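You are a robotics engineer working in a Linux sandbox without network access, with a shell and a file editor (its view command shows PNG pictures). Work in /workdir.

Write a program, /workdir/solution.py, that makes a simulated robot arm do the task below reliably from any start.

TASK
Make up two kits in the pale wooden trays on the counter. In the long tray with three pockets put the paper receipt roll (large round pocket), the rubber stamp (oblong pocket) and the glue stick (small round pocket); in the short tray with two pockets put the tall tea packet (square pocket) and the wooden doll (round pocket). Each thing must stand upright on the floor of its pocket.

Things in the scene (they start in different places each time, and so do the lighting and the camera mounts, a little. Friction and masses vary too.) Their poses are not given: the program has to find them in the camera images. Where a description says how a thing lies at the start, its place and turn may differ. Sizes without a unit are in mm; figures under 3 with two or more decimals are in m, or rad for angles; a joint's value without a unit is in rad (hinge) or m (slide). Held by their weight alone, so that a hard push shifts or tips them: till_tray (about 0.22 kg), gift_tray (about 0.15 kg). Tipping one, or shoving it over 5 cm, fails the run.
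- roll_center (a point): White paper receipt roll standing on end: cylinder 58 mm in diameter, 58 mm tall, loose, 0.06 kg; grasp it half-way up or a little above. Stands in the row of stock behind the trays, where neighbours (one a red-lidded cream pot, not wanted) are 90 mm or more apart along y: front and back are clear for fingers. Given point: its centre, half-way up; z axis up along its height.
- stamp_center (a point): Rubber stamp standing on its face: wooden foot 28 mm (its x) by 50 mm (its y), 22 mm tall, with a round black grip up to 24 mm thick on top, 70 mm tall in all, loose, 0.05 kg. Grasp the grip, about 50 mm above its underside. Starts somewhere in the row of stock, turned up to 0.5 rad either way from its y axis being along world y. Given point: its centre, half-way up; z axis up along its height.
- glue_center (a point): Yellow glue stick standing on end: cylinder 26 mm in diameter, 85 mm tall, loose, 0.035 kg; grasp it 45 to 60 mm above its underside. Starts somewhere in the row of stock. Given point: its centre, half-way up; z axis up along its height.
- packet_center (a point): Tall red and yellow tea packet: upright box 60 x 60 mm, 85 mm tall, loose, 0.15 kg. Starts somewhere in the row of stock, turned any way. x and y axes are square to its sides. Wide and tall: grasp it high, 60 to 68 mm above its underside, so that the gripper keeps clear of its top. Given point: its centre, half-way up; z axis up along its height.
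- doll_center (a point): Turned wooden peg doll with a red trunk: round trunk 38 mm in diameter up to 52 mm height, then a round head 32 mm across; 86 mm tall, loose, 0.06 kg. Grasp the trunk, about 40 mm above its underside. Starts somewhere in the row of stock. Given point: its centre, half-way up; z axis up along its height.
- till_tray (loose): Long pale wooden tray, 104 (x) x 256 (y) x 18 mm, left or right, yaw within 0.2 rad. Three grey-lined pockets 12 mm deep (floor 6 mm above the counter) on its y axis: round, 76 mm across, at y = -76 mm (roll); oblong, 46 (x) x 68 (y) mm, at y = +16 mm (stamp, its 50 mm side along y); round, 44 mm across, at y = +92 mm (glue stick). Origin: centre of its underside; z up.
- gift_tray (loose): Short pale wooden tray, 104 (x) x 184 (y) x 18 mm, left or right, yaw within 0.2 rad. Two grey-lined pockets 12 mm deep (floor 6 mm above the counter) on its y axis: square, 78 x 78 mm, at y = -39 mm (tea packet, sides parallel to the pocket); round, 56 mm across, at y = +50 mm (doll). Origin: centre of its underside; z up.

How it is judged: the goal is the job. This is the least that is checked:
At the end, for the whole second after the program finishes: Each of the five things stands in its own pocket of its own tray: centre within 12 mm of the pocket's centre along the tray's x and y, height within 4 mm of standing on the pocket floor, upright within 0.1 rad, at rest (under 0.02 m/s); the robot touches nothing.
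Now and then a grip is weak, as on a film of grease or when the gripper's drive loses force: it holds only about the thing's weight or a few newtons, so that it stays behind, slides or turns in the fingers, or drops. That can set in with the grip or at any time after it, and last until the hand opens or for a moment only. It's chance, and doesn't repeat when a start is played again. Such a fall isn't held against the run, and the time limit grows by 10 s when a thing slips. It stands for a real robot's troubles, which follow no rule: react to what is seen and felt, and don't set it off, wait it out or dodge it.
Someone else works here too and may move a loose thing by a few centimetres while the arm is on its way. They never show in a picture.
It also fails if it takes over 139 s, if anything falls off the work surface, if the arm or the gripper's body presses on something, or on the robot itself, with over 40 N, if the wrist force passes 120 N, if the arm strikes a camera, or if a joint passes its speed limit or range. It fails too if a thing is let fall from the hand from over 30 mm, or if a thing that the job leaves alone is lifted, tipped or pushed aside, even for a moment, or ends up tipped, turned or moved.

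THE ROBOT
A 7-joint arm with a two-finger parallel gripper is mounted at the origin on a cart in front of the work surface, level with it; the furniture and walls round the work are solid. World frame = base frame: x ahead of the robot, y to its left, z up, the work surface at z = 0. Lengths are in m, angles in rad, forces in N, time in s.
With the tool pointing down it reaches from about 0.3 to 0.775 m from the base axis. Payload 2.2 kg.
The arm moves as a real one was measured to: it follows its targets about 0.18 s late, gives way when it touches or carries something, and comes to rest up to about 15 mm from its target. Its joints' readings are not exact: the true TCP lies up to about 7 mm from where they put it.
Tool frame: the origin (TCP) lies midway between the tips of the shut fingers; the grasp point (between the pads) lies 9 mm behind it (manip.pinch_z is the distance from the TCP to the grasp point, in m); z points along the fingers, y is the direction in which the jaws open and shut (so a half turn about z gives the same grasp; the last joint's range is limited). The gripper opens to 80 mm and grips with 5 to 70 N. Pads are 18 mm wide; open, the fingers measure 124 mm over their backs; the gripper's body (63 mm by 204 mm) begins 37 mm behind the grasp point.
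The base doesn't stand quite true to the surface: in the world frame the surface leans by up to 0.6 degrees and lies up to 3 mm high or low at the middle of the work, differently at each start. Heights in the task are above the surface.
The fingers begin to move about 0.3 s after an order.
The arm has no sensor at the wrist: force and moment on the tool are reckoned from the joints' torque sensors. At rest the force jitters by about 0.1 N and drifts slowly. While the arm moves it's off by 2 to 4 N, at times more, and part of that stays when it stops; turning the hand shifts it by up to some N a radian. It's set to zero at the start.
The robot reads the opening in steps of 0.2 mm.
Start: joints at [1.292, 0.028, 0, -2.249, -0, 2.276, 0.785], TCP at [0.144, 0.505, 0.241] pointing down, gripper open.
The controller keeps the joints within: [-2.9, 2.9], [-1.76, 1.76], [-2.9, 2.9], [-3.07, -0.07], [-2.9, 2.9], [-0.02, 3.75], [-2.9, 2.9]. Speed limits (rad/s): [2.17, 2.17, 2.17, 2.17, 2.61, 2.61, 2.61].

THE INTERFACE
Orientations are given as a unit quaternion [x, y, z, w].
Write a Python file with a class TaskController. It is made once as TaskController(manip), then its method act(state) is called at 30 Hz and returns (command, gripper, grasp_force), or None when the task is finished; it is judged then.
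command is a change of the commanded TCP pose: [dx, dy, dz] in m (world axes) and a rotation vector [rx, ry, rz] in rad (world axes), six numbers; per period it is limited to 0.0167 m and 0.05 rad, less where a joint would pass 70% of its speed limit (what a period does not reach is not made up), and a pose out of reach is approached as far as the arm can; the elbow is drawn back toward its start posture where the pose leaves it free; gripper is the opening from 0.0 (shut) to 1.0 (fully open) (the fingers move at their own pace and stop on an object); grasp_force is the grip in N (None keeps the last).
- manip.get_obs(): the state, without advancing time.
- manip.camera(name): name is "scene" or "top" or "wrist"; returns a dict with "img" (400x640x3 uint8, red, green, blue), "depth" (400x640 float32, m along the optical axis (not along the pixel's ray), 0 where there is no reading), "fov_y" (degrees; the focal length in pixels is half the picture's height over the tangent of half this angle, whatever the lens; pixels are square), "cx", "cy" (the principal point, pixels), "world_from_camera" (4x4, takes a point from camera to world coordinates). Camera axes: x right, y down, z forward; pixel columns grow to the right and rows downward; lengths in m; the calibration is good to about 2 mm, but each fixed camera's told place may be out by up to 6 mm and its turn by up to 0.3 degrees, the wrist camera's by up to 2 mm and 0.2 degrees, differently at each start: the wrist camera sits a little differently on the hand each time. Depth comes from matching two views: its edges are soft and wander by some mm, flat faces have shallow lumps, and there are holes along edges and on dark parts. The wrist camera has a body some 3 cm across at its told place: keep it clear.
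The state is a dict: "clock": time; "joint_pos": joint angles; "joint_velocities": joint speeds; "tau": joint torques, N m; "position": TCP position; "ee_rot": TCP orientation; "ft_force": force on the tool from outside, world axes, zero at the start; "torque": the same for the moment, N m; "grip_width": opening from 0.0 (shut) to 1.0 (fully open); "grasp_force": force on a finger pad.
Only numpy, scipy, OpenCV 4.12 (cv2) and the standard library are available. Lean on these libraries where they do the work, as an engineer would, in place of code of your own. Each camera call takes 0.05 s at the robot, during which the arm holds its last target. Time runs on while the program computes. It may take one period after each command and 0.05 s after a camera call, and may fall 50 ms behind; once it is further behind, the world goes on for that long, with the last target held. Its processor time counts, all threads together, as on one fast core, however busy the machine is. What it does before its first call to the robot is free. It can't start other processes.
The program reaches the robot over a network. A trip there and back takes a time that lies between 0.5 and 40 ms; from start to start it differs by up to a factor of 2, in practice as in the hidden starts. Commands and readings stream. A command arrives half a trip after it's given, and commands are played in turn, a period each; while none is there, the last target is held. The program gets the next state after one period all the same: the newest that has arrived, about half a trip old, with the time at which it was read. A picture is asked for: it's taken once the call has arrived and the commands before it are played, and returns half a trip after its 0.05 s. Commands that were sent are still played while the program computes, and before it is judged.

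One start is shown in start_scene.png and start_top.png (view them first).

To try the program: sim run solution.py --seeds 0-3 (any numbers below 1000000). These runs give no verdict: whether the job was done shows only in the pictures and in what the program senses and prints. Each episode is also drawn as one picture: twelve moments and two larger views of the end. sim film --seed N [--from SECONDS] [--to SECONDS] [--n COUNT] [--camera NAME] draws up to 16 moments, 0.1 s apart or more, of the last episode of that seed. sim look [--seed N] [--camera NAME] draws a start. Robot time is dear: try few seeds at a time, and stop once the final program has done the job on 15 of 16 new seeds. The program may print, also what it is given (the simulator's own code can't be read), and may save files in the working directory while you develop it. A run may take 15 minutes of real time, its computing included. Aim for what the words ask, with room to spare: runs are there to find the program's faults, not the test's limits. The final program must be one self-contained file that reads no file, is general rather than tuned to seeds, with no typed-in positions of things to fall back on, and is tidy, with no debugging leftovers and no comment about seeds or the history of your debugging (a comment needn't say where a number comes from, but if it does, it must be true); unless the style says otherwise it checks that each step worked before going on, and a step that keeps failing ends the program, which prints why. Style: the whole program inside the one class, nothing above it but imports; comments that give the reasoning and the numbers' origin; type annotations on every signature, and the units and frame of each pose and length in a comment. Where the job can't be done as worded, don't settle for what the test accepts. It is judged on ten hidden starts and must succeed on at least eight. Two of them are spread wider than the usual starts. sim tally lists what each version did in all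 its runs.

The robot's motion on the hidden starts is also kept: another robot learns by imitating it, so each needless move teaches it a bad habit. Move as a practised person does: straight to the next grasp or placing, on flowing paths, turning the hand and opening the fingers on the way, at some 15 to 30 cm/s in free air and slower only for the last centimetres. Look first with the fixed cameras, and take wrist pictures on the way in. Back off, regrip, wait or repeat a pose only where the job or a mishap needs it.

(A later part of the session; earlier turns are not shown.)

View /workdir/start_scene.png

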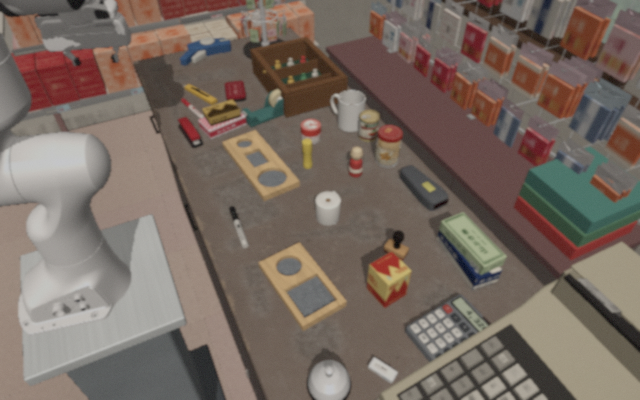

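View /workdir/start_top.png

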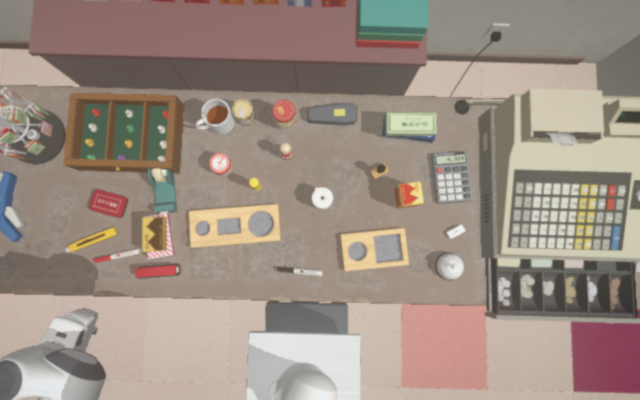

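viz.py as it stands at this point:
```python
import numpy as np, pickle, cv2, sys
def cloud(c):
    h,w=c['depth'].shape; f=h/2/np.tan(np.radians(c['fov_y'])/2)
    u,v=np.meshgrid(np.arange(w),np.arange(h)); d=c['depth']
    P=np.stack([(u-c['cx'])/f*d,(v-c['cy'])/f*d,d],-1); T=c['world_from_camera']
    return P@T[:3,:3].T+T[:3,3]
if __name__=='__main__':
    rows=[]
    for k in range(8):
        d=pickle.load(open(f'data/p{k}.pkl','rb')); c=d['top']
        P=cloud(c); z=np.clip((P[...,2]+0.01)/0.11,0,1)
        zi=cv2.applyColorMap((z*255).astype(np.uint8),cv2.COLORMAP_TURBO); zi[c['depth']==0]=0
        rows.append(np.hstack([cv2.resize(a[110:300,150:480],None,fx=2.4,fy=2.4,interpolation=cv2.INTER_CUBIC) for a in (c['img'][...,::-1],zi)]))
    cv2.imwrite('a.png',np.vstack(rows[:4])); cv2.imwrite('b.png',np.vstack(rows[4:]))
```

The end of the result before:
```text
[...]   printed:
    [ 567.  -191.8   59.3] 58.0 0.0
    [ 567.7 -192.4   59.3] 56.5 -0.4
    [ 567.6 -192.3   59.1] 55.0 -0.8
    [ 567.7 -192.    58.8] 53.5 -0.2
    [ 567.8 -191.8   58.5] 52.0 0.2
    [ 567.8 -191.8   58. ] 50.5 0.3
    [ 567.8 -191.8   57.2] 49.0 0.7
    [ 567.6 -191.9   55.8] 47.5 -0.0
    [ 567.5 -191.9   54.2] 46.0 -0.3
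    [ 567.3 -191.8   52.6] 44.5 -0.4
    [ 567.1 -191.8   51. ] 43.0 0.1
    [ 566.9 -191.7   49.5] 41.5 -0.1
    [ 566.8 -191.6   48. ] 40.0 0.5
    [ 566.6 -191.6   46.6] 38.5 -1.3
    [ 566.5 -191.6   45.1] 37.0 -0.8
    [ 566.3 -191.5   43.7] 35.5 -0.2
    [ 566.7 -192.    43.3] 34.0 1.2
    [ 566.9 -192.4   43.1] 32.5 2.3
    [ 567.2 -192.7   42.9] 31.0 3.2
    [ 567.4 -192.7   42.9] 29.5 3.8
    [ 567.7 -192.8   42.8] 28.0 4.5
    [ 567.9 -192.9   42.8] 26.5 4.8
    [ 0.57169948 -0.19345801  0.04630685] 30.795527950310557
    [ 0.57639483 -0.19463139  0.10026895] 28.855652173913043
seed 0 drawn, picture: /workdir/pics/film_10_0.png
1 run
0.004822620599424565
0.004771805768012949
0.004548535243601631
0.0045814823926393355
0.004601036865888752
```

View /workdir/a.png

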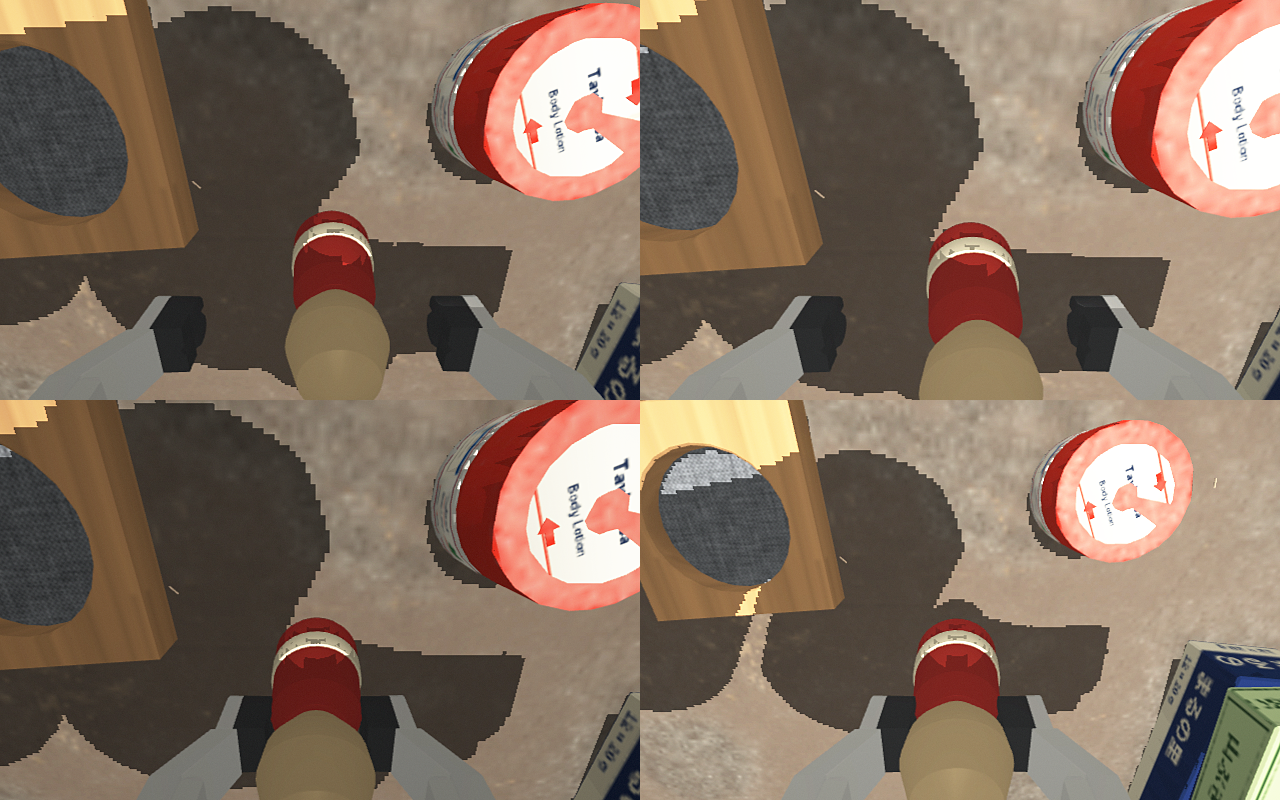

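```bash
cd /workdir; cat > solution.py <<'E'
from collections import deque
from collections.abc import Callable, Generator
from dataclasses import dataclass, field
from itertools import permutations
from typing import Any

import cv2
import numpy as np
from scipy import ndimage, signal
from scipy.interpolate import BPoly
from scipy.optimize import least_squares
from scipy.spatial.transform import Rotation


class TaskController:
    """Stands five things in their pockets in two trays.

    The top camera gives the layout. The pockets leave only 9 mm all round, less than that camera
    and the joint readings can be out by, so the wrist camera measures each thing on the way in,
    and both the held thing and its tray on the way to the pocket: their errors then cancel.

    Units are m, rad, s and N throughout. Frames:
      counter  world x and y, with z measured from the counter's surface (the default below)
      thing    origin in the middle of its underside, z along its height; a tray's likewise
      tool     origin at the TCP, z along the fingers, y along the jaws, wrist camera toward +x
    A "pose" is a 4x4 matrix. A "stance" is a tool pose as [x, y, z, tilt x, tilt y, yaw]: pointing
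    down, turned by yaw about z, then tilted by a rotation vector. Its yaw is not wrapped, so it
    also tells which way round the last joint has gone.
    """

    Array = np.ndarray
    Steps = Generator[None, None, Any]  # yields once per control period

    PERIOD = 1 / 30  # s
    LAG = 0.2  # s from command to reading: the arm's 0.18 s and a typical trip over the network
    SPEED = 0.27  # m/s in free air
    TURN_SPEED = 1.1  # rad/s, leaving room under the 1.5 rad/s cap to catch up after a picture
    ACCELERATION = 0.7  # m/s^2
    GRIP_FORCE = 30.0  # N, twenty times the weight of the heaviest thing
    JAWS = 0.080  # m, fully open
    FINGER_GAP = 0.014  # m left between each open pad and the thing, where the jaws allow
    RIM, POCKET_FLOOR = 0.018, 0.006  # m above the counter
    TRAY_HALF_X = 0.052  # m, the same for both trays
    TRIES = 5  # per thing, before giving up

    # Maps cover the counter within the arm's reach, and a margin: [x, y] in m.
    MAP_LOW, MAP_HIGH, CELL = np.array([0.26, -0.56]), np.array([0.90, 0.64]), 0.004
    MAP_SHAPE = tuple(np.rint((MAP_HIGH - MAP_LOW) / CELL).astype(int))
    MARGINS = (0.004, 0.008, 0.012, 0.016, 0.020, 0.024)  # m, sideways room is judged in these steps

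    # Each thing's distance field: 1 mm voxels from this corner (thing frame, m), which leaves at
    # least 30 mm round the largest thing.
    VOXEL, FIELD_CORNER, FIELD_SHAPE = 0.001, np.array([-0.0595, -0.0595, -0.0295]), (120, 120, 146)

    class Mishap(Exception):
        """A step went wrong in a way that is worth another try."""

    class Failure(Exception):
        """The job can't be finished."""

    @dataclass(eq=False)
    class Tray:
        name: str
        half_y: float  # m
        pockets: dict[str, tuple[float, ...]]  # thing: (y, radius) or (y, half x, half y), m, tray frame
        pose: np.ndarray = field(default_factory=lambda: np.eye(4))  # counter frame

    @dataclass(eq=False)
    class Thing:
        name: str
        height: float  # m
        width: float  # m, the most that has to pass between the pads
        hold: float  # m, height of the grasp point in the thing frame
        saturation: tuple[float, float]  # range of its top's colour, 0 to 1
        outline: tuple[tuple[float, float], ...] = ()  # turned part: (z, radius) in mm, thing frame
        block: tuple[float, float, float] = (0, 0, 0)  # square part: half x, half y, height in mm
        fits: int = 36  # evenly spaced turns about its axis at which it fits its pocket
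        pose: np.ndarray = field(default_factory=lambda: np.eye(4))  # counter frame
        distance: np.ndarray | None = None  # signed distance to its surface on the voxels, m
        skin: np.ndarray | None = None  # points on its surface, thing frame, m
        lost: bool = False
        done: bool = False
        tries: int = 0

    @dataclass(eq=False)
    class View:
        points: np.ndarray  # counter frame, m
        saturation: np.ndarray  # of each point, 0 to 1
        depth: np.ndarray  # picture of the nearest reading round each pixel, m
        projection: np.ndarray  # 3x4, counter frame to pixels times depth
        eye: np.ndarray  # the camera's place, counter frame, m
        noise: float  # scatter of the counter's points about its plane, m
        tool: np.ndarray | None  # the tool's pose when a wrist picture was taken, counter frame

    def __init__(self, manip: Any) -> None:
        # Sizes are the task's; the doll's and the stamp's curves and the colours were measured in
        # the cameras. The palm is 37 mm behind the grasp point, so the 86 mm doll can't be held
        # lower than 49 mm: at 51 mm the fingertips still reach its trunk. The glue stick is held
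        # high enough for the wrist camera to see its top, which shows whether it slides.
        self.things = [
            self.Thing("roll", 0.058, 0.058, 0.038, (0.0, 0.2), outline=((0, 29), (58, 29))),
            self.Thing("stamp", 0.070, 0.024, 0.054, (0.0, 1.0), block=(14, 25, 22), fits=2,
                       outline=((22, 8), (35, 7), (51, 12), (64, 12), (69, 7), (70, 3))),
            self.Thing("glue", 0.085, 0.026, 0.057, (0.5, 1.0),
                       outline=((0, 12), (52, 12), (53, 13), (85, 13))),
            self.Thing("packet", 0.085, 0.060, 0.063, (0.3, 1.0), block=(30, 30, 85), fits=4),
            self.Thing("doll", 0.086, 0.038, 0.051, (0.12, 0.5),
                       outline=((0, 18), (20, 19), (45, 15.5), (51, 12), (70, 16), (82, 12), (86, 4))),
        ]
        self.trays = [
            self.Tray("long tray", 0.128,
                      {"roll": (-0.076, 0.038), "stamp": (0.016, 0.023, 0.034), "glue": (0.092, 0.022)}),
            self.Tray("short tray", 0.092, {"packet": (-0.039, 0.039, 0.039), "doll": (0.050, 0.028)}),
        ]
        for thing in self.things:
            self.build_model(thing)

        # Share of a command still to be carried out, against its age in s: a dead time and a damped
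        # second-order lag, rounded from a fit to logged moves.
        ages, response = signal.step(([1.0], [1 / 10.0**2, 2 * 0.7 / 10.0, 1.0]), T=np.linspace(0, 1, 101))
        self.still_due = (ages + 0.07, 1 - response)

        self.manip = manip
        self.state: dict[str, Any] = {}
        self.script = self.job()
        self.target = np.zeros(6)  # stance the tool should take, counter frame
        self.command = np.zeros(6)  # stance commanded so far, world frame
        self.sent: deque[tuple[float, np.ndarray]] = deque([(0.0, np.zeros(6))], maxlen=32)
        self.miss = np.zeros(6)  # stance error that the lag doesn't explain: friction, sag, contact
        self.trim = np.zeros(6)  # the part of it that the command makes up for
        self.trimming = True
        self.opening = self.JAWS  # m, as ordered
        self.force_level = np.zeros(3)  # N, world axes: the force reading's drifting zero
        self.plane = np.zeros(3)  # the counter in the world: z = plane @ [x, y, 1]
        self.floor = 0.0  # m, world z of the counter under the tool, smoothed
        self.camera_from_tool = np.eye(4)  # wrist camera's mount
        self.clutter = np.zeros(self.MAP_SHAPE, np.float32)  # m, height of all that is left alone
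        self.offsets: dict[str, np.ndarray] = {}  # first wrist sighting less top camera's, [x, y] in m
        self.shift = np.zeros(2)  # m, their median: takes the top camera's x and y to the arm's
        self.held = np.eye(4)  # pose of the held thing, tool frame
        self.unchecked: TaskController.Thing | None = None  # let go of, but not yet seen standing

    # ------------------------------------------------------------------ control loop

    def act(self, state: dict[str, Any]) -> tuple[Array, float, float] | None:
        """Runs the job for one period; returns the pose change (m, rad, world axes) and the grip."""
        self.state = state
        try:
            next(self.script)
        except StopIteration:
            return None
        except self.Failure as why:
            print(f"Giving up: {why}")
            return None
        return self.servo(), self.opening / self.JAWS, self.GRIP_FORCE

    def servo(self) -> Array:
        """The pose change (m, rad, world axes) that makes the arm follow self.target."""
        now = self.state["clock"]
        self.force_level += (self.state["ft_force"] - self.force_level) * self.PERIOD / 1.0
        self.floor += (self.plane @ [*self.target[:2], 1.0] - self.floor) * 0.2

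        # Joint friction stops the arm several mm off. Comparing the reading with where the lag
        # alone would have put the arm isolates that error, so it can be trimmed out on the move.
        times, steps = map(np.array, zip(*self.sent))
        due = np.interp(now - times, *self.still_due, right=0.0) @ steps
        self.miss = self.reading() - (self.command - due)
        if self.trimming:
            self.trim += (self.miss - self.trim) * 0.13

        step = self.target + [0, 0, self.floor, 0, 0, 0] - self.trim - self.command
        step /= max(1.0, np.linalg.norm(step[:3]) / 0.015, np.linalg.norm(step[3:]) / 0.047)
        before, after = self.pose_of(np.array([self.command, self.command + step]))[:, :3, :3]
        self.command = self.command + step
        self.sent.append((now, step))
        return np.r_[step[:3], Rotation.from_matrix(after @ before.T).as_rotvec()]

    def reading(self) -> Array:
        """The measured stance, world frame."""
        pose = self.make_pose(self.state["position"], Rotation.from_quat(self.state["ee_rot"]).as_rotvec())
        return self.stance_of(pose, self.command[5])

    def error(self) -> Array:
        """Measured stance less the target (m, rad)."""
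        return self.reading() - self.target - [0, 0, self.floor, 0, 0, 0]

    def gap(self) -> float:
        """Measured distance between the pads, m."""
        return self.state["grip_width"] * self.JAWS

    def push(self) -> Array:
        """Force that has come onto the tool within about the last second, N, world axes."""
        return self.state["ft_force"] - self.force_level

    def until(self, condition: Callable[[], bool], timeout: float) -> Steps:
        """Holds the target until the condition is met; returns whether that was within timeout s."""
        end = self.state["clock"] + timeout
        while not condition():
            if self.state["clock"] > end:
                return False
            yield
        return True

    # ------------------------------------------------------------------ geometry

    @staticmethod
    def make_pose(place: Any, turn: Any = (0.0, 0.0, 0.0)) -> Array:
        """Pose(s) from place(s) in m and rotation vector(s) in rad, in the caller's frame."""
        rotation = Rotation.from_rotvec(turn).as_matrix()
        pose = np.zeros(rotation.shape[:-2] + (4, 4))
        pose[..., :3, :3], pose[..., :3, 3], pose[..., 3, 3] = rotation, place, 1.0
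        return pose

    @staticmethod
    def apply(pose: Array, points: Array) -> Array:
        """Takes points (m) out of the frame(s) that the pose(s) describe."""
        return points @ np.swapaxes(pose[..., :3, :3], -1, -2) + pose[..., None, :3, 3]

    @classmethod
    def spins(cls, count: int) -> Array:
        """Poses turned about z in `count` even steps."""
        return cls.make_pose(0.0, np.outer(np.arange(count), [0, 0, 2 * np.pi / count]))

    @classmethod
    def pose_of(cls, stance: Array) -> Array:
        """Tool pose(s) for stance(s), in the same frame."""
        tilt = cls.make_pose(stance[..., :3], stance[..., 3:] * [1, 1, 0])
        return tilt @ cls.make_pose(0.0, stance[..., 3:] * [0, 0, 1]) @ np.diag([1.0, -1, -1, 1])

    @staticmethod
    def stance_of(pose: Array, near: Any) -> Array:
        """Stance(s) for tool pose(s), in the same frame, with the yaw within pi of `near` (rad)."""
        axis = pose[..., :3, 2]
        tilt = np.cross([0.0, 0.0, -1.0], axis)
        tilt /= np.sinc(np.arccos(np.clip(-axis[..., 2:], -0.999, 1.0)) / np.pi)
        side = Rotation.from_rotvec(-tilt).apply(pose[..., :3, 0])
        yaw = (np.arctan2(side[..., 1], side[..., 0]) - near + np.pi) % (2 * np.pi) - np.pi + near
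        return np.concatenate([pose[..., :3, 3], tilt[..., :2], yaw[..., None]], axis=-1)

    @staticmethod
    def lean(pose: Array) -> float:
        """Angle between a thing's axis and the vertical (rad), from its pose in the counter frame."""
        return float(np.arccos(np.clip(pose[2, 2], -1.0, 1.0)))

    @staticmethod
    def heading(pose: Array) -> float:
        """Yaw of an upright pose in the counter frame, rad."""
        return float(np.arctan2(pose[1, 0], pose[0, 0]))

    def build_model(self, thing: Thing) -> None:
        """Fills in a thing's distance field and surface points (thing frame, m)."""
        grid = np.moveaxis(np.indices(self.FIELD_SHAPE), 0, -1) * self.VOXEL + self.FIELD_CORNER
        x, y, z = np.moveaxis(grid * 1000, -1, 0)
        inside = (abs(x) < thing.block[0]) & (abs(y) < thing.block[1]) & (z > 0) & (z < thing.block[2])
        if thing.outline:
            inside |= np.hypot(x, y) < np.interp(z, *np.transpose(thing.outline), left=0, right=0)
        voxels = np.where(inside, 0.5 - ndimage.distance_transform_edt(inside),
                          ndimage.distance_transform_edt(~inside) - 0.5)
        thing.distance = ndimage.gaussian_filter(voxels * self.VOXEL, 0.7)
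        thing.skin = np.random.default_rng(0).permutation(grid[voxels == -0.5])[:3000]

    def thing_distance(self, thing: Thing, points: Array) -> Array:
        """Signed distance (m) from points in the thing frame to its surface, levelling off far out."""
        voxels = (points - self.FIELD_CORNER).T / self.VOXEL
        return ndimage.map_coordinates(thing.distance, voxels, order=1, mode="nearest")

    def face_distance(self, tray: Tray, points: Array) -> Array:
        """Signed distance (m) from [x, y] in the tray frame to the edges of its top face."""
        x, y = abs(points[..., 0]), points[..., 1]
        distance = np.maximum(x - self.TRAY_HALF_X, abs(y) - tray.half_y)
        for middle, *size in tray.pockets.values():
            depth = (size[0] - np.hypot(x, y - middle) if len(size) == 1
                     else np.minimum(size[0] - x, size[1] - abs(y - middle)))
            distance = np.maximum(distance, depth)
        return distance

    def tray_for(self, thing: Thing) -> Tray:
        return next(tray for tray in self.trays if thing.name in tray.pockets)

    def pocket(self, thing: Thing) -> Array:
        """Pose of the floor of a thing's pocket, counter frame."""
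        tray = self.tray_for(thing)
        return tray.pose @ self.make_pose([0.0, tray.pockets[thing.name][0], self.POCKET_FLOOR])

    def in_pocket(self, thing: Thing) -> bool:
        """Whether the thing, as last seen, stands on the floor of its pocket."""
        x, y, z = (np.linalg.inv(self.pocket(thing)) @ thing.pose)[:3, 3]
        return max(abs(x), abs(y)) < 0.012 and abs(z) < 0.004 and self.lean(thing.pose) < 0.1

    # ------------------------------------------------------------------ maps

    def cells(self, points: Array) -> tuple[Array, Array]:
        """Map indices of points in the counter frame (m)."""
        index = ((points[..., :2] - self.MAP_LOW) / self.CELL).astype(int)
        return (index[..., 0].clip(0, self.MAP_SHAPE[0] - 1), index[..., 1].clip(0, self.MAP_SHAPE[1] - 1))

    def swell(self, heights: Array, margin: float) -> Array:
        """A height map (m) with everything on it widened by the margin (m)."""
        offsets = np.arange(-round(margin / self.CELL), round(margin / self.CELL) + 1) * self.CELL
        return cv2.dilate(heights, np.uint8(np.hypot(offsets, offsets[:, None]) < margin + self.CELL / 2))

    def kit_heights(self, without: Thing | None = None) -> Array:
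        """Height map (m) of the trays, pockets filled in, and of the things but one."""
        heights = np.zeros(self.MAP_SHAPE, np.float32)
        for tray in self.trays:
            corners = np.array([[1, 1, 0], [1, -1, 0], [-1, -1, 0], [-1, 1, 0]]) * [self.TRAY_HALF_X, tray.half_y, 0]
            rows, columns = self.cells(self.apply(tray.pose, corners))
            cv2.fillConvexPoly(heights, np.int32(np.c_[columns, rows]), self.RIM)
        for thing in self.things:
            if thing is not without:
                skin = self.apply(thing.pose, thing.skin)
                np.maximum.at(heights, self.cells(skin), np.float32(skin[:, 2]))
        return heights

    def heights(self, without: Thing | None = None) -> Array:
        """Height map (m) of all that is on the counter, but for one thing."""
        clutter = ndimage.shift(self.clutter, np.rint(self.shift / self.CELL), order=0)
        return np.maximum(clutter, self.kit_heights(without))

    # ------------------------------------------------------------------ seeing

    def snap(self, camera: str) -> View:
        """Takes a picture and turns it into points in the counter frame (m)."""
        shot = self.manip.camera(camera)
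        self.state = self.manip.get_obs()
        stride = 2 if camera == "wrist" else 1  # the wrist camera has pixels to spare
        depth, mount = shot["depth"][::stride, ::stride], shot["world_from_camera"]
        focal = depth.shape[0] / 2 / np.tan(np.radians(shot["fov_y"]) / 2)
        lens = np.array([[focal, 0, shot["cx"] / stride], [0, focal, shot["cy"] / stride], [0, 0, 1]])
        rows, columns = np.indices(depth.shape).reshape(2, -1)
        rays = np.c_[columns, rows, np.ones(rows.size)] @ (mount[:3, :3] @ np.linalg.inv(lens)).T
        points = rays * depth.reshape(-1, 1) + mount[:3, 3]
        keep = (depth.ravel() > 0) & (points[:, 2] > -0.04)
        for axis in (0, 1):
            keep &= (points[:, axis] > self.MAP_LOW[axis]) & (points[:, axis] < self.MAP_HIGH[axis])

        plane, noise = self.fit_counter(points[keep][::11])
        level = np.eye(4)
        level[2, [0, 1, 3]] -= plane
        tool = None
        if camera == "wrist":
            self.plane = plane
            tool = mount @ self.camera_from_tool
            tool[:, 3] = level @ tool[:, 3]
            # The pads are 18 mm wide and the fingers under 30 mm thick; blank them with a margin.
            x, y, z = self.apply(np.linalg.inv(mount @ self.camera_from_tool), points).T
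            keep &= ~((abs(x) < 0.018) & (z < 0.004) & (abs(abs(y) - self.gap() / 2 - 0.015) < 0.018))
        saturation = cv2.cvtColor(shot["img"][::stride, ::stride], cv2.COLOR_RGB2HSV)[..., 1].ravel() / 255
        nearest = cv2.erode(np.where(depth > 0, depth, np.float32(np.inf)), np.ones((3, 3)))
        return self.View(self.apply(level, points[keep]), saturation[keep], nearest,
                         lens @ np.linalg.inv(level @ mount)[:3], (level @ mount)[:3, 3], noise, tool)

    def fit_counter(self, points: Array) -> tuple[Array, float]:
        """The counter's plane (as self.plane) and scatter (m), from points in the world frame (m)."""
        terms = np.c_[points[:, :2], np.ones(len(points))]
        rise = points[:, 2] - terms @ self.plane
        near = abs(rise) < 0.025  # the cameras and the arm disagree by less than this
        if near.sum() < 200:
            return self.plane, 0.003
        # The counter is the lowest wide surface: start low, and narrow the band to the scatter so
        # that the pockets' floors drop out.
        rise, noise = rise - np.percentile(rise[near], 25), 0.0015
        for _ in range(5):
            flat = abs(rise) < 2.5 * noise
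            plane = np.linalg.lstsq(terms[flat], points[flat, 2], rcond=None)[0]
            rise = points[:, 2] - terms @ plane
            noise = max(1.2 * rise[flat].std(), 0.0006)
        return plane, noise

    def match(self, points: Array, votes: Array, pattern: Callable[[Array], Array], size: float,
              yaws: Array, near: Array | None) -> tuple[float, Array]:
        """Slides and turns a pattern over votes (+1 or -1) cast at points (counter frame, m).

        The pattern gives the vote expected at [x, y] in its own frame, up to `size` m from its
        middle. It is tried at the yaws (rad), everywhere or just round `near` ([x, y], m). Returns
        the score, 1 for full agreement and 0 for a blank surface, and the pose (counter frame).
        """
        half = int(size / self.CELL)
        # Someone may have moved it "a few centimetres": look 72 mm each way.
        low, high = (self.MAP_LOW, self.MAP_HIGH) if near is None else (near - 0.072, near + 0.072)
        shape = np.rint((high - low) / self.CELL).astype(int) + 2 * half + 1
        rows, columns = np.rint((points[:, :2] - low) / self.CELL).astype(int).T + half
        inside = (rows >= 0) & (rows < shape[0]) & (columns >= 0) & (columns < shape[1])
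        index = rows[inside] * shape[1] + columns[inside]
        ballot = np.bincount(index, votes[inside], shape.prod()) / np.bincount(index, None, shape.prod()).clip(1)
        ballot = np.float32(ballot.reshape(shape))
        grid = (np.moveaxis(np.indices((2 * half + 1,) * 2), 0, -1) - half) * self.CELL
        best = (-np.inf, np.eye(4))
        for yaw in yaws:
            pose = self.make_pose(0.0, [0, 0, yaw])
            expected = pattern(grid @ pose[:2, :2])
            weights = expected / np.where(expected > 0, (expected > 0).sum(), (expected < 0).sum()) / 2
            scores = cv2.matchTemplate(ballot, np.float32(weights), cv2.TM_CCORR)
            _, score, _, (column, row) = cv2.minMaxLoc(scores)
            if score > best[0]:
                pose[:2, 3] = low + np.array([row, column]) * self.CELL
                best = (score, pose)
        return best

    def find_tray(self, tray: Tray, view: View, anywhere: bool = False) -> Array | None:
        """A tray's pose (counter frame) from the edges of its top face, or None if not well seen."""
        points = view.points[view.points[:, 2] < self.RIM + 0.003 + 2 * view.noise]
        votes = np.where(points[:, 2] > self.RIM - np.clip(2.4 * view.noise, 0.003, 0.006), 1.0, -1.0)
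        # Slide each point along its ray to the rim's height: then the votes change right at the edges.
        flat = view.eye + (points - view.eye) * ((self.RIM - view.eye[2]) / (points[:, 2:] - view.eye[2]))

        def pattern(spots: np.ndarray) -> np.ndarray:
            distance = self.face_distance(tray, spots)
            return -np.sign(distance) * (abs(distance) < 0.016)

        def mismatch(change: np.ndarray) -> np.ndarray:
            spots = (edge - change[:2]) @ cv2.Rodrigues(change * [0.0, 0.0, 1.0])[0][:2, :2]
            return edge_votes + np.tanh(self.face_distance(tray, spots) / (0.0012 + view.noise))

        # The task gives the yaw as within 0.2 rad; allow well over that.
        yaws = np.linspace(-0.6, 0.6, 21) if anywhere else self.heading(tray.pose) + np.linspace(-0.2, 0.2, 5)
        score, pose = self.match(flat, votes, pattern, tray.half_y + 0.04, yaws,
                                 None if anywhere else tray.pose[:2, 3])
        local = self.apply(np.linalg.inv(pose), flat)[:, :2]
        close = np.flatnonzero(abs(self.face_distance(tray, local)) < 0.010)
        if score < 0.2 or len(close) < 300:
            return None
        close = close[::len(close) // 2000 + 1]
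        edge, edge_votes = local[close], votes[close]
        fit = least_squares(mismatch, np.zeros(3), x_scale=[0.003, 0.003, 0.03], ftol=1e-3, max_nfev=12)
        # Trust it only if few votes disagree and the edges in view pin it down in every direction.
        pinning = np.linalg.svd(fit.jac * [1, 1, 1 / tray.half_y], compute_uv=False)
        if np.mean(abs(fit.fun) > 1) > 0.12 or pinning[-1] < 0.15 * pinning[0]:
            return None
        return pose @ self.make_pose([*fit.x[:2], 0.0], [0, 0, fit.x[2]])

    def find_standing(self, thing: Thing, view: View, anywhere: bool = False) -> Array | None:
        """A standing thing's rough pose (counter frame) from the height, shape and colour of its top."""
        heights = view.points[:, 2] - thing.pose[2, 3]
        tinted = (view.saturation >= thing.saturation[0]) & (view.saturation <= thing.saturation[1])
        votes = np.where(abs(heights - thing.height + 0.003) < 0.012, np.where(tinted, 1.0, -0.2), -1.0)
        radius = max(r for z, r in thing.outline if z > 1000 * thing.height - 20) / 1000 if thing.outline else 0.0

        def pattern(spots: np.ndarray) -> np.ndarray:
            distance = (np.linalg.norm(spots, axis=-1) - radius if thing.outline
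                        else abs(spots).max(axis=-1) - thing.width / 2)
            return 1.0 * (distance < -0.001) - ((distance > 0.003) & (distance < 0.012))

        yaws = self.heading(thing.pose) + (np.zeros(1) if thing.outline else np.radians(np.arange(-45, 45, 15)))
        score, pose = self.match(view.points, votes, pattern, 0.06, yaws, None if anywhere else thing.pose[:2, 3])
        pose[2, 3] = thing.pose[2, 3]
        return pose if score > 0.45 else None

    def loose_points(self, thing: Thing, view: View) -> Array:
        """The points (counter frame, m) that nothing but this thing accounts for."""
        points = view.points[view.points[:, 2] > 0.002 + 2 * view.noise]
        known = self.swell(self.heights(thing), 0.004 if view.tool is not None else 0.012)
        return points[points[:, 2] > known[self.cells(points)] + 0.002 + 2 * view.noise]

    def fit_thing(self, thing: Thing, view: View, points: Array, guess: Array,
                  upright: bool) -> tuple[float, Array]:
        """Fits a thing's shape to points near a guessed pose (counter frame, m).

        Returns the misfit, under 1 for a fit that can be trusted, and the pose.
        """
        middle = np.array([0.0, 0.0, thing.height / 2])
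        # A light pull toward the guess settles what the view leaves open; a hard one locks a turn.
        pull = np.array([0.05] * 3 + [1.0 if upright else 0.003] * 2 + [0.003 if any(thing.block) else 1.0])

        def residuals(change: np.ndarray) -> np.ndarray:
            moved = (local - middle - change[:3]) @ cv2.Rodrigues(change[3:])[0] + middle
            return np.r_[self.thing_distance(thing, moved), pull * change]

        pose, share = guess, 0.0
        points = points[np.linalg.norm(points - self.apply(guess, middle), axis=1) < 0.085]
        points = points[::len(points) // 900 + 1]
        for reach in (0.022, 0.006):  # first gather widely, then drop the strays
            local = self.apply(np.linalg.inv(pose), points)
            local = local[self.thing_distance(thing, local) < reach]
            if len(local) < 40:
                return np.inf, guess
            change = least_squares(residuals, np.zeros(6), loss="soft_l1", f_scale=0.001 + view.noise,
                                   x_scale=[0.01] * 3 + [0.3] * 3, ftol=3e-3, gtol=None, max_nfev=10).x
            pose = pose @ self.make_pose(middle + change[:3], change[3:]) @ self.make_pose(-middle)
        distances = self.thing_distance(thing, self.apply(np.linalg.inv(pose), points))
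        share = np.mean(abs(distances[distances < 0.012]) > 0.002 + 2 * view.noise)
        return share / 0.3 + self.seen_through(thing, pose, view) / 0.2, pose

    def seen_through(self, thing: Thing, pose: Array, view: View) -> float:
        """Share of a thing's surface, at this pose (counter frame), where the camera saw thin air."""
        u, v, depth = view.projection @ np.c_[self.apply(pose, thing.skin[:600]), np.ones(600)].T
        rows, columns = np.rint(v / depth).astype(int), np.rint(u / depth).astype(int)
        shown = (rows >= 0) & (rows < view.depth.shape[0]) & (columns >= 0) & (columns < view.depth.shape[1])
        beyond = view.depth[rows[shown], columns[shown]] - depth[shown]
        return float(np.sum(np.isfinite(beyond) & (beyond > 0.004 + 3 * view.noise)) / max(shown.sum(), 1))

    def survey(self) -> None:
        """Finds the trays, the things and the clutter with the top camera."""
        view = self.snap("top")
        for item in self.trays + self.things:
            find = self.find_tray if item in self.trays else self.find_standing
            pose = find(item, view, anywhere=True)
            if pose is None:
                raise self.Mishap(f"can't find the {item.name}")
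            item.pose = pose
        for thing in self.things:
            raised = view.points[view.points[:, 2] > 0.010]
            raised = raised[(raised[:, 2] > 0.026) | (np.linalg.norm(raised[:, :2] - thing.pose[:2, 3], axis=1) < 0.03)]
            guesses = thing.pose @ self.spins(8)[:4 if thing.fits == 2 else 1]
            fits = [self.fit_thing(thing, view, raised, guess, upright=True) for guess in guesses]
            pose = fits[int(np.argmin([misfit for misfit, _ in fits]))][1]
            thing.pose = self.make_pose([*pose[:2, 3], 0.0], [0, 0, self.heading(pose)])
        heights = np.zeros(self.MAP_SHAPE, np.float32)
        np.maximum.at(heights, self.cells(view.points), np.float32(view.points[:, 2]))
        heights = cv2.medianBlur(heights, 3)
        ours = heights < self.swell(self.kit_heights(), 0.012) + 0.012
        self.clutter = np.where(ours, np.float32(0), heights)

    def note(self, item: Thing | Tray, pose: Array) -> None:
        """Records a pose (counter frame) from the wrist camera, and so registers the top camera."""
        if item.name not in self.offsets:
            self.offsets[item.name] = pose[:2, 3] - item.pose[:2, 3] + self.shift
            # The two cameras differ by up to about 20 mm; more than that means it was moved.
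            usual = [offset for offset in self.offsets.values() if np.linalg.norm(offset) < 0.022]
            shift = np.median(usual, axis=0) if usual else self.shift
            for other in self.things + self.trays:
                if other.name not in self.offsets:
                    other.pose[:2, 3] += shift - self.shift
            self.shift = shift
        item.pose = pose

    def track(self, thing: Thing, view: View) -> bool:
        """Updates a resting thing's pose from a wrist picture; returns whether it was seen."""
        upright = self.lean(thing.pose) < 0.1
        points = self.loose_points(thing, view)
        for guess in (self.find_standing(thing, view) if upright else None, thing.pose):
            if guess is not None:
                misfit, pose = self.fit_thing(thing, view, points, guess, upright)
                if misfit < 1:
                    self.note(thing, pose)
                    return True
        return False

    def track_held(self, thing: Thing, view: View) -> bool:
        """Updates the held thing's pose from a wrist picture; returns whether it is in the hand."""
        points = self.loose_points(thing, view)
        for guess in (view.tool @ self.held, thing.pose):
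            misfit, pose = self.fit_thing(thing, view, points, guess, upright=False)
            if misfit < 1:
                thing.pose, self.held = pose, np.linalg.inv(view.tool) @ pose
                return True
        return False

    def check_placed(self, view: View) -> None:
        """Looks back at the thing last let go of, and reopens its case if it isn't in its pocket."""
        thing, self.unchecked = self.unchecked, None
        if thing is not None:
            misfit, pose = self.fit_thing(thing, view, self.loose_points(thing, view), thing.pose, upright=False)
            thing.pose, thing.lost = (pose, False) if misfit < 1 else (thing.pose, True)
            thing.done = not thing.lost and self.in_pocket(thing)

    # ------------------------------------------------------------------ planning

    def hand_points(self, gap: float) -> Array:
        """Points on the outside of the hand (tool frame, m) with the pads `gap` m apart."""
        def slab(xs: Any, ys: Any, zs: Any) -> np.ndarray:
            return np.stack(np.meshgrid(xs, ys, zs), axis=-1).reshape(-1, 3)

        # The fingers thicken from 14 mm at the tips to 26 mm at the root, as the wrist camera shows.
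        finger = np.vstack([slab([-0.01, 0.01], gap / 2 + np.array([0.0, back]), [z])
                            for z, back in ((0.0, 0.014), (-0.02, 0.016), (-0.03, 0.022), (-0.04, 0.026))])
        palm = -0.037 - self.manip.pinch_z
        body = slab(np.linspace(-0.032, 0.032, 5), np.linspace(-0.102, 0.102, 13), [palm])
        back = slab([-0.032, 0.032], np.linspace(-0.102, 0.102, 13), [palm - 0.03, palm - 0.06])
        camera = slab(*[[-0.018, 0.0, 0.018]] * 3) + np.linalg.inv(self.camera_from_tool)[:3, 3]
        return np.vstack([finger, finger * [1, -1, 1], body, back, camera])

    def open_for(self, thing: Thing) -> float:
        """Gap (m) at which the pads pass round a thing."""
        return min(self.JAWS, thing.width + 2 * self.FINGER_GAP)

    def stances_for(self, poses: Array) -> Array:
        """Stances for tool poses (counter frame), with the yaws that the last joint can reach."""
        # The last joint is in the middle of its range when the yaw is 45 degrees past the azimuth.
        return self.stance_of(poses, np.arctan2(poses[..., 1, 3], poses[..., 0, 3]) + np.pi / 4)

    def rate(self, poses: Array, maps: Array, outline: Array, before: Array) -> Array:
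        """Costs of taking tool poses (counter frame) after the stance `before`, in rad of turning.

        `maps` are the height maps swollen by each of MARGINS, `outline` the hand's points.
        """
        stances = self.stances_for(poses)
        points = self.apply(poses, outline)
        rows, columns = self.cells(points)
        clear = (points[..., 2] > maps[:, rows, columns] + 0.006) | (maps[:, rows, columns] == 0)
        shortfall = len(self.MARGINS) - clear.all(axis=-1).sum(axis=0)
        wrist = abs(stances[:, 5] - np.arctan2(stances[:, 1], stances[:, 0]) - np.pi / 4)
        cost = np.array([0.0, 0.25, 0.7, 1.6, 3.5, 8.0, 20.0])[shortfall]
        cost += abs(stances[:, 5] - before[5]) + 2 * np.sum(stances[:, 3:5] ** 2, axis=1)
        return np.where(wrist < 2.65, cost + np.maximum(wrist - 1.8, 0.0), np.inf)  # the joint ends at 2.9

    def choose_grasp(self, thing: Thing) -> tuple[float, Array]:
        """The grasp (tool pose, thing frame) that best suits both picking and placing, and its cost."""
        heights = self.heights(thing)
        maps = np.array([self.swell(heights, margin) for margin in self.MARGINS])
        outline = self.hand_points(self.open_for(thing))
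        downward = self.make_pose([0.0, 0.0, thing.hold - self.manip.pinch_z], [np.pi, 0, 0])
        grasps = self.spins(36 if thing.outline else 4) @ downward
        picks = thing.pose @ grasps
        costs = self.rate(picks, maps, outline, self.target)
        seats = self.pocket(thing) @ self.spins(thing.fits)
        best = (np.inf, grasps[0])
        for index in np.argsort(costs):
            if costs[index] >= best[0]:
                break
            cost = costs[index] + self.rate(seats @ grasps[index], maps, outline, self.stances_for(picks[index])).min()
            if cost < best[0]:
                best = (cost, grasps[index])
        return best

    def choose_seat(self, thing: Thing) -> Array:
        """The turn (pose, pocket frame) at which to stand the held thing in its pocket."""
        heights = self.heights(thing)
        maps = np.array([self.swell(heights, margin) for margin in self.MARGINS])
        turns = self.spins(thing.fits)
        poses = self.pocket(thing) @ turns @ np.linalg.inv(self.held)
        return turns[np.argmin(self.rate(poses, maps, self.hand_points(self.open_for(thing)), self.target))]

    def choose_next(self, waiting: list[Thing]) -> Steps:
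        """Returns the thing that starts the shortest round, putting off those that are hemmed in."""
        ends = {thing: self.pocket(thing)[:2, 3] for thing in waiting}
        costs = dict.fromkeys(waiting, np.inf)
        for order in permutations(waiting):
            starts = [self.target[:2]] + [ends[thing] for thing in order]
            length = sum(np.linalg.norm(thing.pose[:2, 3] - start) for thing, start in zip(order, starts))
            costs[order[0]] = min(costs[order[0]], length)
        for thing in waiting:
            yield
            costs[thing] += 0.08 * min(self.choose_grasp(thing)[0], 50.0)  # 1 rad counts as 80 mm
        return min(costs, key=costs.get)

    def plan(self, goal: Array, heights: Array, outlines: tuple[Array, Array],
             headroom: float) -> tuple[Array, Array, Array]:
        """The lowest arch from the present target to a goal stance (counter frame) over a height map.

        `outlines` are the moving points (tool frame, m) in the first and second half; the arch
        aims at least `headroom` m above the goal. Returns times (s), stances, and the share of the
        way across. It is a quintic Bezier curve with doubled corners, so it leaves and arrives
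        vertically with no kink in between.
        """
        start = self.target
        basis = BPoly(np.eye(6)[:, None, :], [0, 1])(np.linspace(0, 1, 81))
        share = basis[:, 3:].sum(axis=1)
        stances = start + np.outer(share, goal - start)
        stances[:, 2] = 0.0
        poses = self.pose_of(stances)
        swollen = self.swell(heights, 0.012)
        needed = np.zeros(len(share))
        for half, outline, end in ((share < 0.5, outlines[0], 0), (share >= 0.5, outlines[1], -1)):
            points = self.apply(poses[half], outline)
            height = (swollen[self.cells(points)] + 0.014 - points[..., 2]).max(axis=1)
            # Straight above either end, the room was already judged in choosing the grasp.
            aside = np.linalg.norm(points - self.apply(poses[end], outline), axis=-1)[:, :16].max(axis=1)
            needed[half] = np.where(aside > 0.005, height, 0.0)

        rises = np.arange(0.0, 0.25, 0.008)
        first, second = (corner.ravel() for corner in np.meshgrid(start[2] + rises, goal[2] + headroom + rises))
        arches = np.c_[np.full_like(first, start[2]), first, first, second, second,
                       np.full_like(first, goal[2])] @ basis.T
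        effort = first + second + 0.5 * abs(first - second) + 50 * (needed - arches).max(axis=1).clip(0)
        stances[:, 2] = arches[np.argmin(effort)]

        # Speed along it: capped in bends and over the first and last centimetres, then by acceleration.
        steps = np.diff(stances, axis=0)
        lengths = np.maximum(np.linalg.norm(steps[:, :3], axis=1),
                             np.linalg.norm(steps[:, 3:], axis=1) * self.SPEED / self.TURN_SPEED) + 1e-7
        along = np.r_[0.0, np.cumsum(lengths)]
        bend = np.linalg.norm(np.diff(steps[:, :3] / lengths[:, None], axis=0), axis=1) / lengths[1:]
        cap = np.minimum(self.SPEED, 0.04 + 4.0 * np.minimum(along, along[-1] - along))
        cap = np.r_[0.0, np.minimum(cap[1:-1], np.sqrt(1.5 * self.ACCELERATION / (bend + 1e-3))), 0.0]
        speed = np.sqrt((cap**2 + 2 * self.ACCELERATION * abs(along - along[:, None])).min(axis=1))
        return np.r_[0.0, np.cumsum(2 * lengths / (speed[1:] + speed[:-1]))], stances, share

    # ------------------------------------------------------------------ moving

    def travel(self, aim: Callable[[], Array], path: tuple[Array, Array, Array], gate: float,
               first_look: float, look: Callable[[View], bool], feel: Callable[[float], None]) -> Steps:
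        """Follows a planned path while wrist pictures refine its goal.

        `aim` gives the goal stance (counter frame) as now known. `look` takes in each picture and
        says if it confirmed the goal; the first is taken `first_look` m above the start. `feel` is
        called every period with the share of the way across. The tool comes closer than `gate` m
        above the goal only once that is confirmed and the tool is lined up. Returns False if the
        goal has shifted so far that the move has to be planned anew.
        """
        times, stances, share = path
        above = np.flatnonzero(stances[:, 2] > stances[-1, 2] + gate)
        gate_time = times[above[-1]] if len(above) else 0.0
        last = max(gate_time - 0.12, 0.0)
        first = min(times[np.argmax(stances[:, 2] > stances[0, 2] + first_look)] + self.LAG, last)
        marks = list(np.linspace(first, last, int(np.ceil((last - first) / 0.6)) + 1))
        progress, pace, clock, stalled = 0.0, 1.0, self.state["clock"], 0.0
        correction, change, confirmed, shoot = np.zeros(6), np.zeros(6), False, False
        self.trimming = True
        while progress < times[-1]:
            if shoot:
                confirmed = look(self.snap("wrist"))
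                change = aim() - stances[-1]
                if np.linalg.norm(change[:3]) > 0.02 or np.linalg.norm(change[3:]) > 0.25:
                    return False
            elapsed, clock = self.state["clock"] - clock, self.state["clock"]
            across = float(np.interp(progress, times, share))
            feel(across)
            if np.linalg.norm(self.push()) > 15.0:  # the reading strays by up to 4 N in free air
                raise self.Mishap("bumped into something")
            correction += (change * [across, across, 1, across, across, across] - correction) * 0.25

            astray = np.linalg.norm((self.miss - self.trim + correction - change)[:2])
            if last <= progress <= gate_time + 0.1 and not marks and (not confirmed or astray > 0.005):
                pace, stalled = pace * 0.5, stalled + elapsed
                if stalled > 1.5:
                    raise self.Mishap("could not line up" if confirmed else "lost sight of the goal")
                if not confirmed and not shoot and pace < 0.02:
                    marks, pace = [0.0], 0.3
            else:
                pace = min(1.0, pace + 0.2)
            progress += min(elapsed, 0.15) * pace

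            # A picture holds the target for about three periods. Leading by one beforehand and
            # catching up afterward keeps the arm's speed even.
            shoot = bool(marks) and progress >= marks[0]
            if shoot:
                marks.pop(0)
            ahead = progress + shoot * pace * self.PERIOD
            self.target = np.array([np.interp(ahead, times, column) for column in stances.T]) + correction
            yield
        self.target = stances[-1] + change
        return True

    def glide(self, goal: Array) -> Steps:
        """Moves straight to a nearby stance (counter frame) without looking."""
        start = self.target
        seconds = max(0.3, 1.5 * np.linalg.norm((goal - start)[:3]) / self.SPEED + 0.2,
                      1.5 * np.linalg.norm((goal - start)[3:]) / self.TURN_SPEED)
        for share in np.linspace(0, 1, int(seconds / self.PERIOD) + 1)[1:]:
            self.target = start + (goal - start) * share**2 * (3 - 2 * share)
            yield

    # ------------------------------------------------------------------ the job

    def pick(self, thing: Thing) -> Steps:
        """Goes to a thing, closes on it and checks the grip."""
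        def aim() -> np.ndarray:
            return self.stance_of(thing.pose @ grasp, yaw)

        def look(view: TaskController.View) -> bool:
            self.check_placed(view)
            return self.track(thing, view)

        def feel(across: float) -> None:
            if across > 0.1:  # by now the fingers are clear of the last thing
                self.opening = self.open_for(thing)

        def arrived() -> bool:
            error = self.error()
            return np.linalg.norm(error[:2]) < 0.003 and error[2] < 0.006 or self.push()[2] > 5.0

        def gripping() -> bool:
            return self.state["grasp_force"] > 0.5 * self.GRIP_FORCE or self.gap() < 0.004

        for _ in range(4):
            cost, grasp = self.choose_grasp(thing)
            yaw = self.stances_for(thing.pose @ grasp)[5]
            gate = self.apply(thing.pose, thing.skin)[:, 2].max() + 0.012 - aim()[2]
            outlines = (self.hand_points(self.opening), self.hand_points(self.open_for(thing)))
            path = self.plan(aim(), self.heights(), outlines, gate + 0.03)
            if (yield from self.travel(aim, path, gate, 0.035, look, feel)):
                break
        else:
            raise self.Mishap("it keeps moving")
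        yield from self.until(arrived, 0.8)
        if np.linalg.norm(self.error()[:3]) > 0.009:
            raise self.Mishap("the fingers were stopped short")
        self.opening = 0.0
        yield from self.until(gripping, 1.3)
        self.trimming = False
        view = self.snap("wrist")
        self.held = np.linalg.inv(view.tool) @ thing.pose
        if not 0.6 * thing.width < self.gap() < thing.width + 0.006 or not self.track_held(thing, view):
            raise self.Mishap("the grasp missed")

    def place(self, thing: Thing) -> Steps:
        """Carries the held thing to its pocket and stands it on the floor."""
        width, tray = self.gap(), self.tray_for(thing)

        def aim() -> np.ndarray:
            stance = self.stance_of(self.pocket(thing) @ turn @ np.linalg.inv(self.held), yaw)
            return stance - [0, 0, 0.001, 0, 0, 0]  # 1 mm deep, so that it does touch

        def look(view: TaskController.View) -> bool:
            if not self.track_held(thing, view):
                raise self.Mishap("it left the hand")
            pose = self.find_tray(tray, view)
            if pose is not None:
                self.note(tray, pose)
            return pose is not None

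        def feel(across: float) -> None:
            if self.gap() < 0.6 * width:
                raise self.Mishap("it slipped from the fingers")

        def seated() -> bool:
            return self.error()[2] < 0.003 or self.push()[2] > 4.0

        for _ in range(4):
            turn = self.choose_seat(thing)
            yaw = self.stances_for(self.pocket(thing) @ turn @ np.linalg.inv(self.held))[5]
            outline = np.vstack([self.hand_points(width), self.apply(self.held, thing.skin[:250])])
            gate = self.RIM - self.POCKET_FLOOR + 0.008
            path = self.plan(aim(), self.heights(thing), (outline, outline), gate + 0.03)
            if (yield from self.travel(aim, path, gate, 0.008, look, feel)):
                break
        else:
            raise self.Mishap("the tray keeps moving")
        yield from self.until(seated, 0.8)
        if self.error()[2] > 0.007:
            raise self.Mishap("it met the rim")
        thing.pose, thing.done, self.unchecked = self.pocket(thing) @ turn, True, thing

    def release(self, thing: Thing) -> Steps:
        """Opens the fingers; returns as they leave the thing, the arm's lag covering the rest."""
        width = self.gap()

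        def parted() -> bool:
            return self.gap() > min(width + 0.002, self.opening - 0.002)

        self.opening, self.trimming = self.open_for(thing), False
        if not (yield from self.until(parted, 1.5)):
            raise self.Failure("the gripper does not open")

    def job(self) -> Steps:
        """The whole job, one step per period."""
        self.command = self.reading()
        self.target = self.command.copy()
        self.camera_from_tool = np.linalg.inv(self.manip.camera("wrist")["world_from_camera"]) @ self.pose_of(self.command)
        self.survey()
        thing = yield from self.choose_next(self.things)
        while True:
            try:
                yield from self.pick(thing)
                yield from self.place(thing)
            except self.Mishap as why:
                raise self.Failure(f"{thing.name}: {why}")
            self.opening, self.trimming = self.open_for(thing), False
            waiting = [other for other in self.things if not other.done]
            following = (yield from self.choose_next(waiting)) if waiting else None
            yield from self.release(thing)
            if following is None:
                break
            thing = following
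        yield from self.glide(self.target + [0, 0, 0.09, 0, 0, 0])
        self.check_placed(self.snap("wrist"))
E
cat > off.py <<'E'
import pickle, numpy as np, time, cv2, sys
from solution import TaskController as TC
np.set_printoptions(precision=3,suppress=True,linewidth=200)
class M:
    pinch_z=.0088
    def camera(s,n): return s.d[n]
    def get_obs(s): return s.d['s']
m=M(); t0=time.time(); c=TC(m); print('init',time.time()-t0)
def reset():
    for t in c.things+c.trays: t.pose=np.eye(4)
    c.plane=np.zeros(3); c.offsets={}; c.shift=np.zeros(2)
om=c.match
def match(*a):
    r=om(*a); sc.append(round(r[0],2)); return r
c.match=match
sc=[]
def draw(k):
    H=c.heights(); im=cv2.applyColorMap(np.uint8(np.clip(H/.11,0,1)*255),cv2.COLORMAP_TURBO)[::-1,::-1]
    return cv2.resize(im,None,fx=2.6,fy=2.6,interpolation=0)
if __name__=='__main__':
    ims=[]
    for k in range(8):
        m.d=pickle.load(open(f'data/p{k}.pkl','rb')); reset(); sc.clear(); c.state=m.d['s']
        t0=time.time(); c.survey(); print(k,'%.2f'%(time.time()-t0),sc)
        print('   ',[(t.name,*np.round([*t.pose[:2,3],c.heading(t.pose)],3).tolist()) for t in c.things+c.trays])
        ims.append(draw(k))
    cv2.imwrite('a.png',np.vstack([np.hstack(ims[i:i+2]) for i in range(0,8,2)]))
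E
OMP_NUM_THREADS=1 python3 off.py
```

View /workdir/a.png

```text
init 1.2757291793823242
Traceback (most recent call last):
  File "/workdir/off.py", line 24, in <module>
    t0=time.time(); c.survey(); print(k,'%.2f'%(time.time()-t0),sc)
                    ~~~~~~~~^^
  File "/workdir/solution.py", line 499, in survey
    raise self.Mishap(f"can't find the {item.name}")
solution.TaskController.Mishap: can't find the short tray
```

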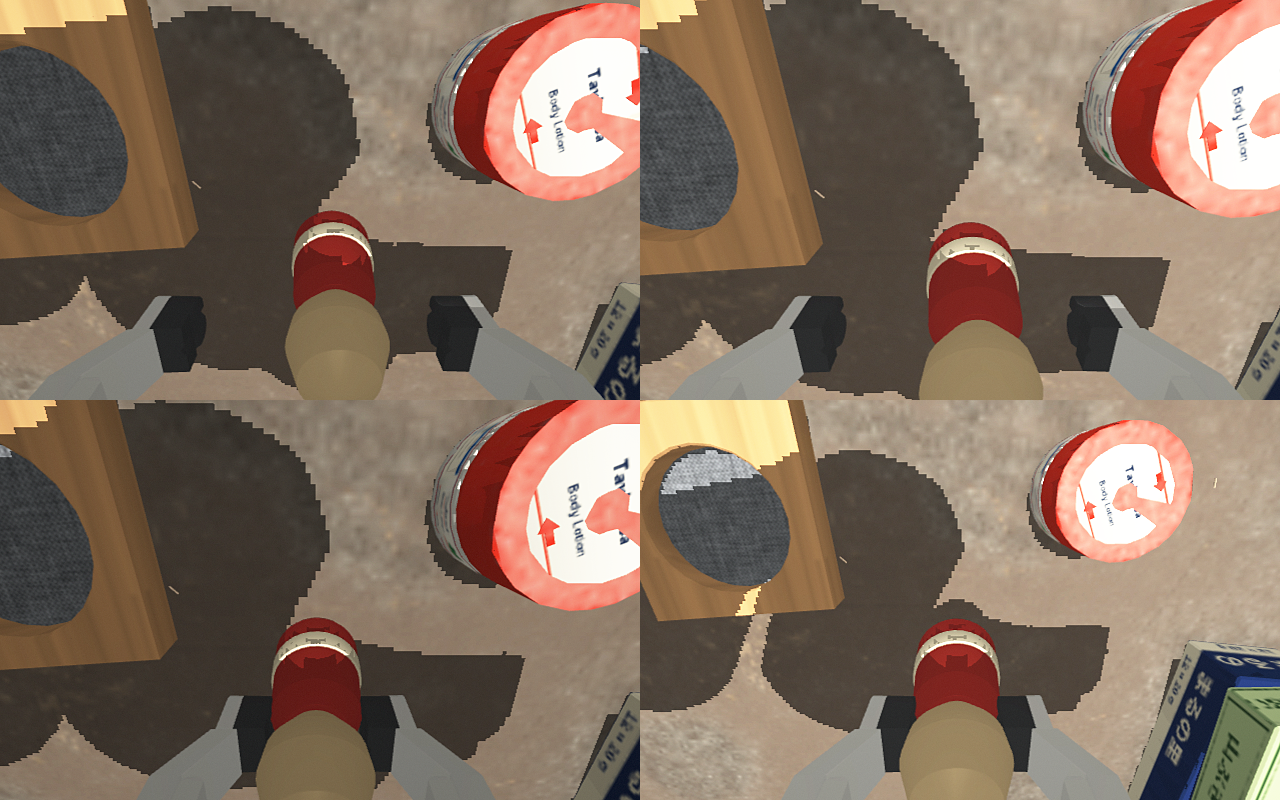

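```bash
cd /workdir; cat > t4.py <<'E'
from off import *
import solution
ols=solution.least_squares
def ls(f,x,**k):
    r=ols(f,x,**k)
    if len(x)==3: s=np.linalg.svd(r.jac*[1,1,10],compute_uv=False); print('   bad %.2f'%np.mean(abs(r.fun)>1),s/s[0],r.x,r.nfev,len(r.fun),sc[-1])
    return r
solution.least_squares=ls
for k in range(4):
    m.d=pickle.load(open(f'data/p{k}.pkl','rb')); reset(); c.state=m.d['s']; v=c.snap('top'); print(v.noise)
    for t in c.trays: c.find_tray(t,v,True)
E
python3 t4.py
```

```text
init 1.2699072360992432
0.004340783312811977
   bad 0.11 [1.    0.768 0.721] [-0.    -0.002  0.015] 4 1560 0.77
   bad 0.15 [1.    0.86  0.552] [ 0.002  0.    -0.008] 3 1202 0.77
0.004331847148613384
   bad 0.11 [1.    0.77  0.725] [-0.001 -0.002 -0.001] 4 1563 0.83
   bad 0.13 [1.    0.86  0.548] [0.002 0.002 0.03 ] 4 1163 0.76
0.004566765657464352
   bad 0.13 [1.    0.763 0.723] [ 0.001 -0.002 -0.029] 4 1519 0.75
   bad 0.12 [1.    0.86  0.548] [ 0.002 -0.001  0.001] 4 1151 0.77
0.004508321261157123
   bad 0.14 [1.    0.763 0.722] [ 0.     0.001 -0.003] 3 1523 0.76
   bad 0.13 [1.    0.861 0.55 ] [-0.     0.002  0.   ] 4 1133 0.75
```

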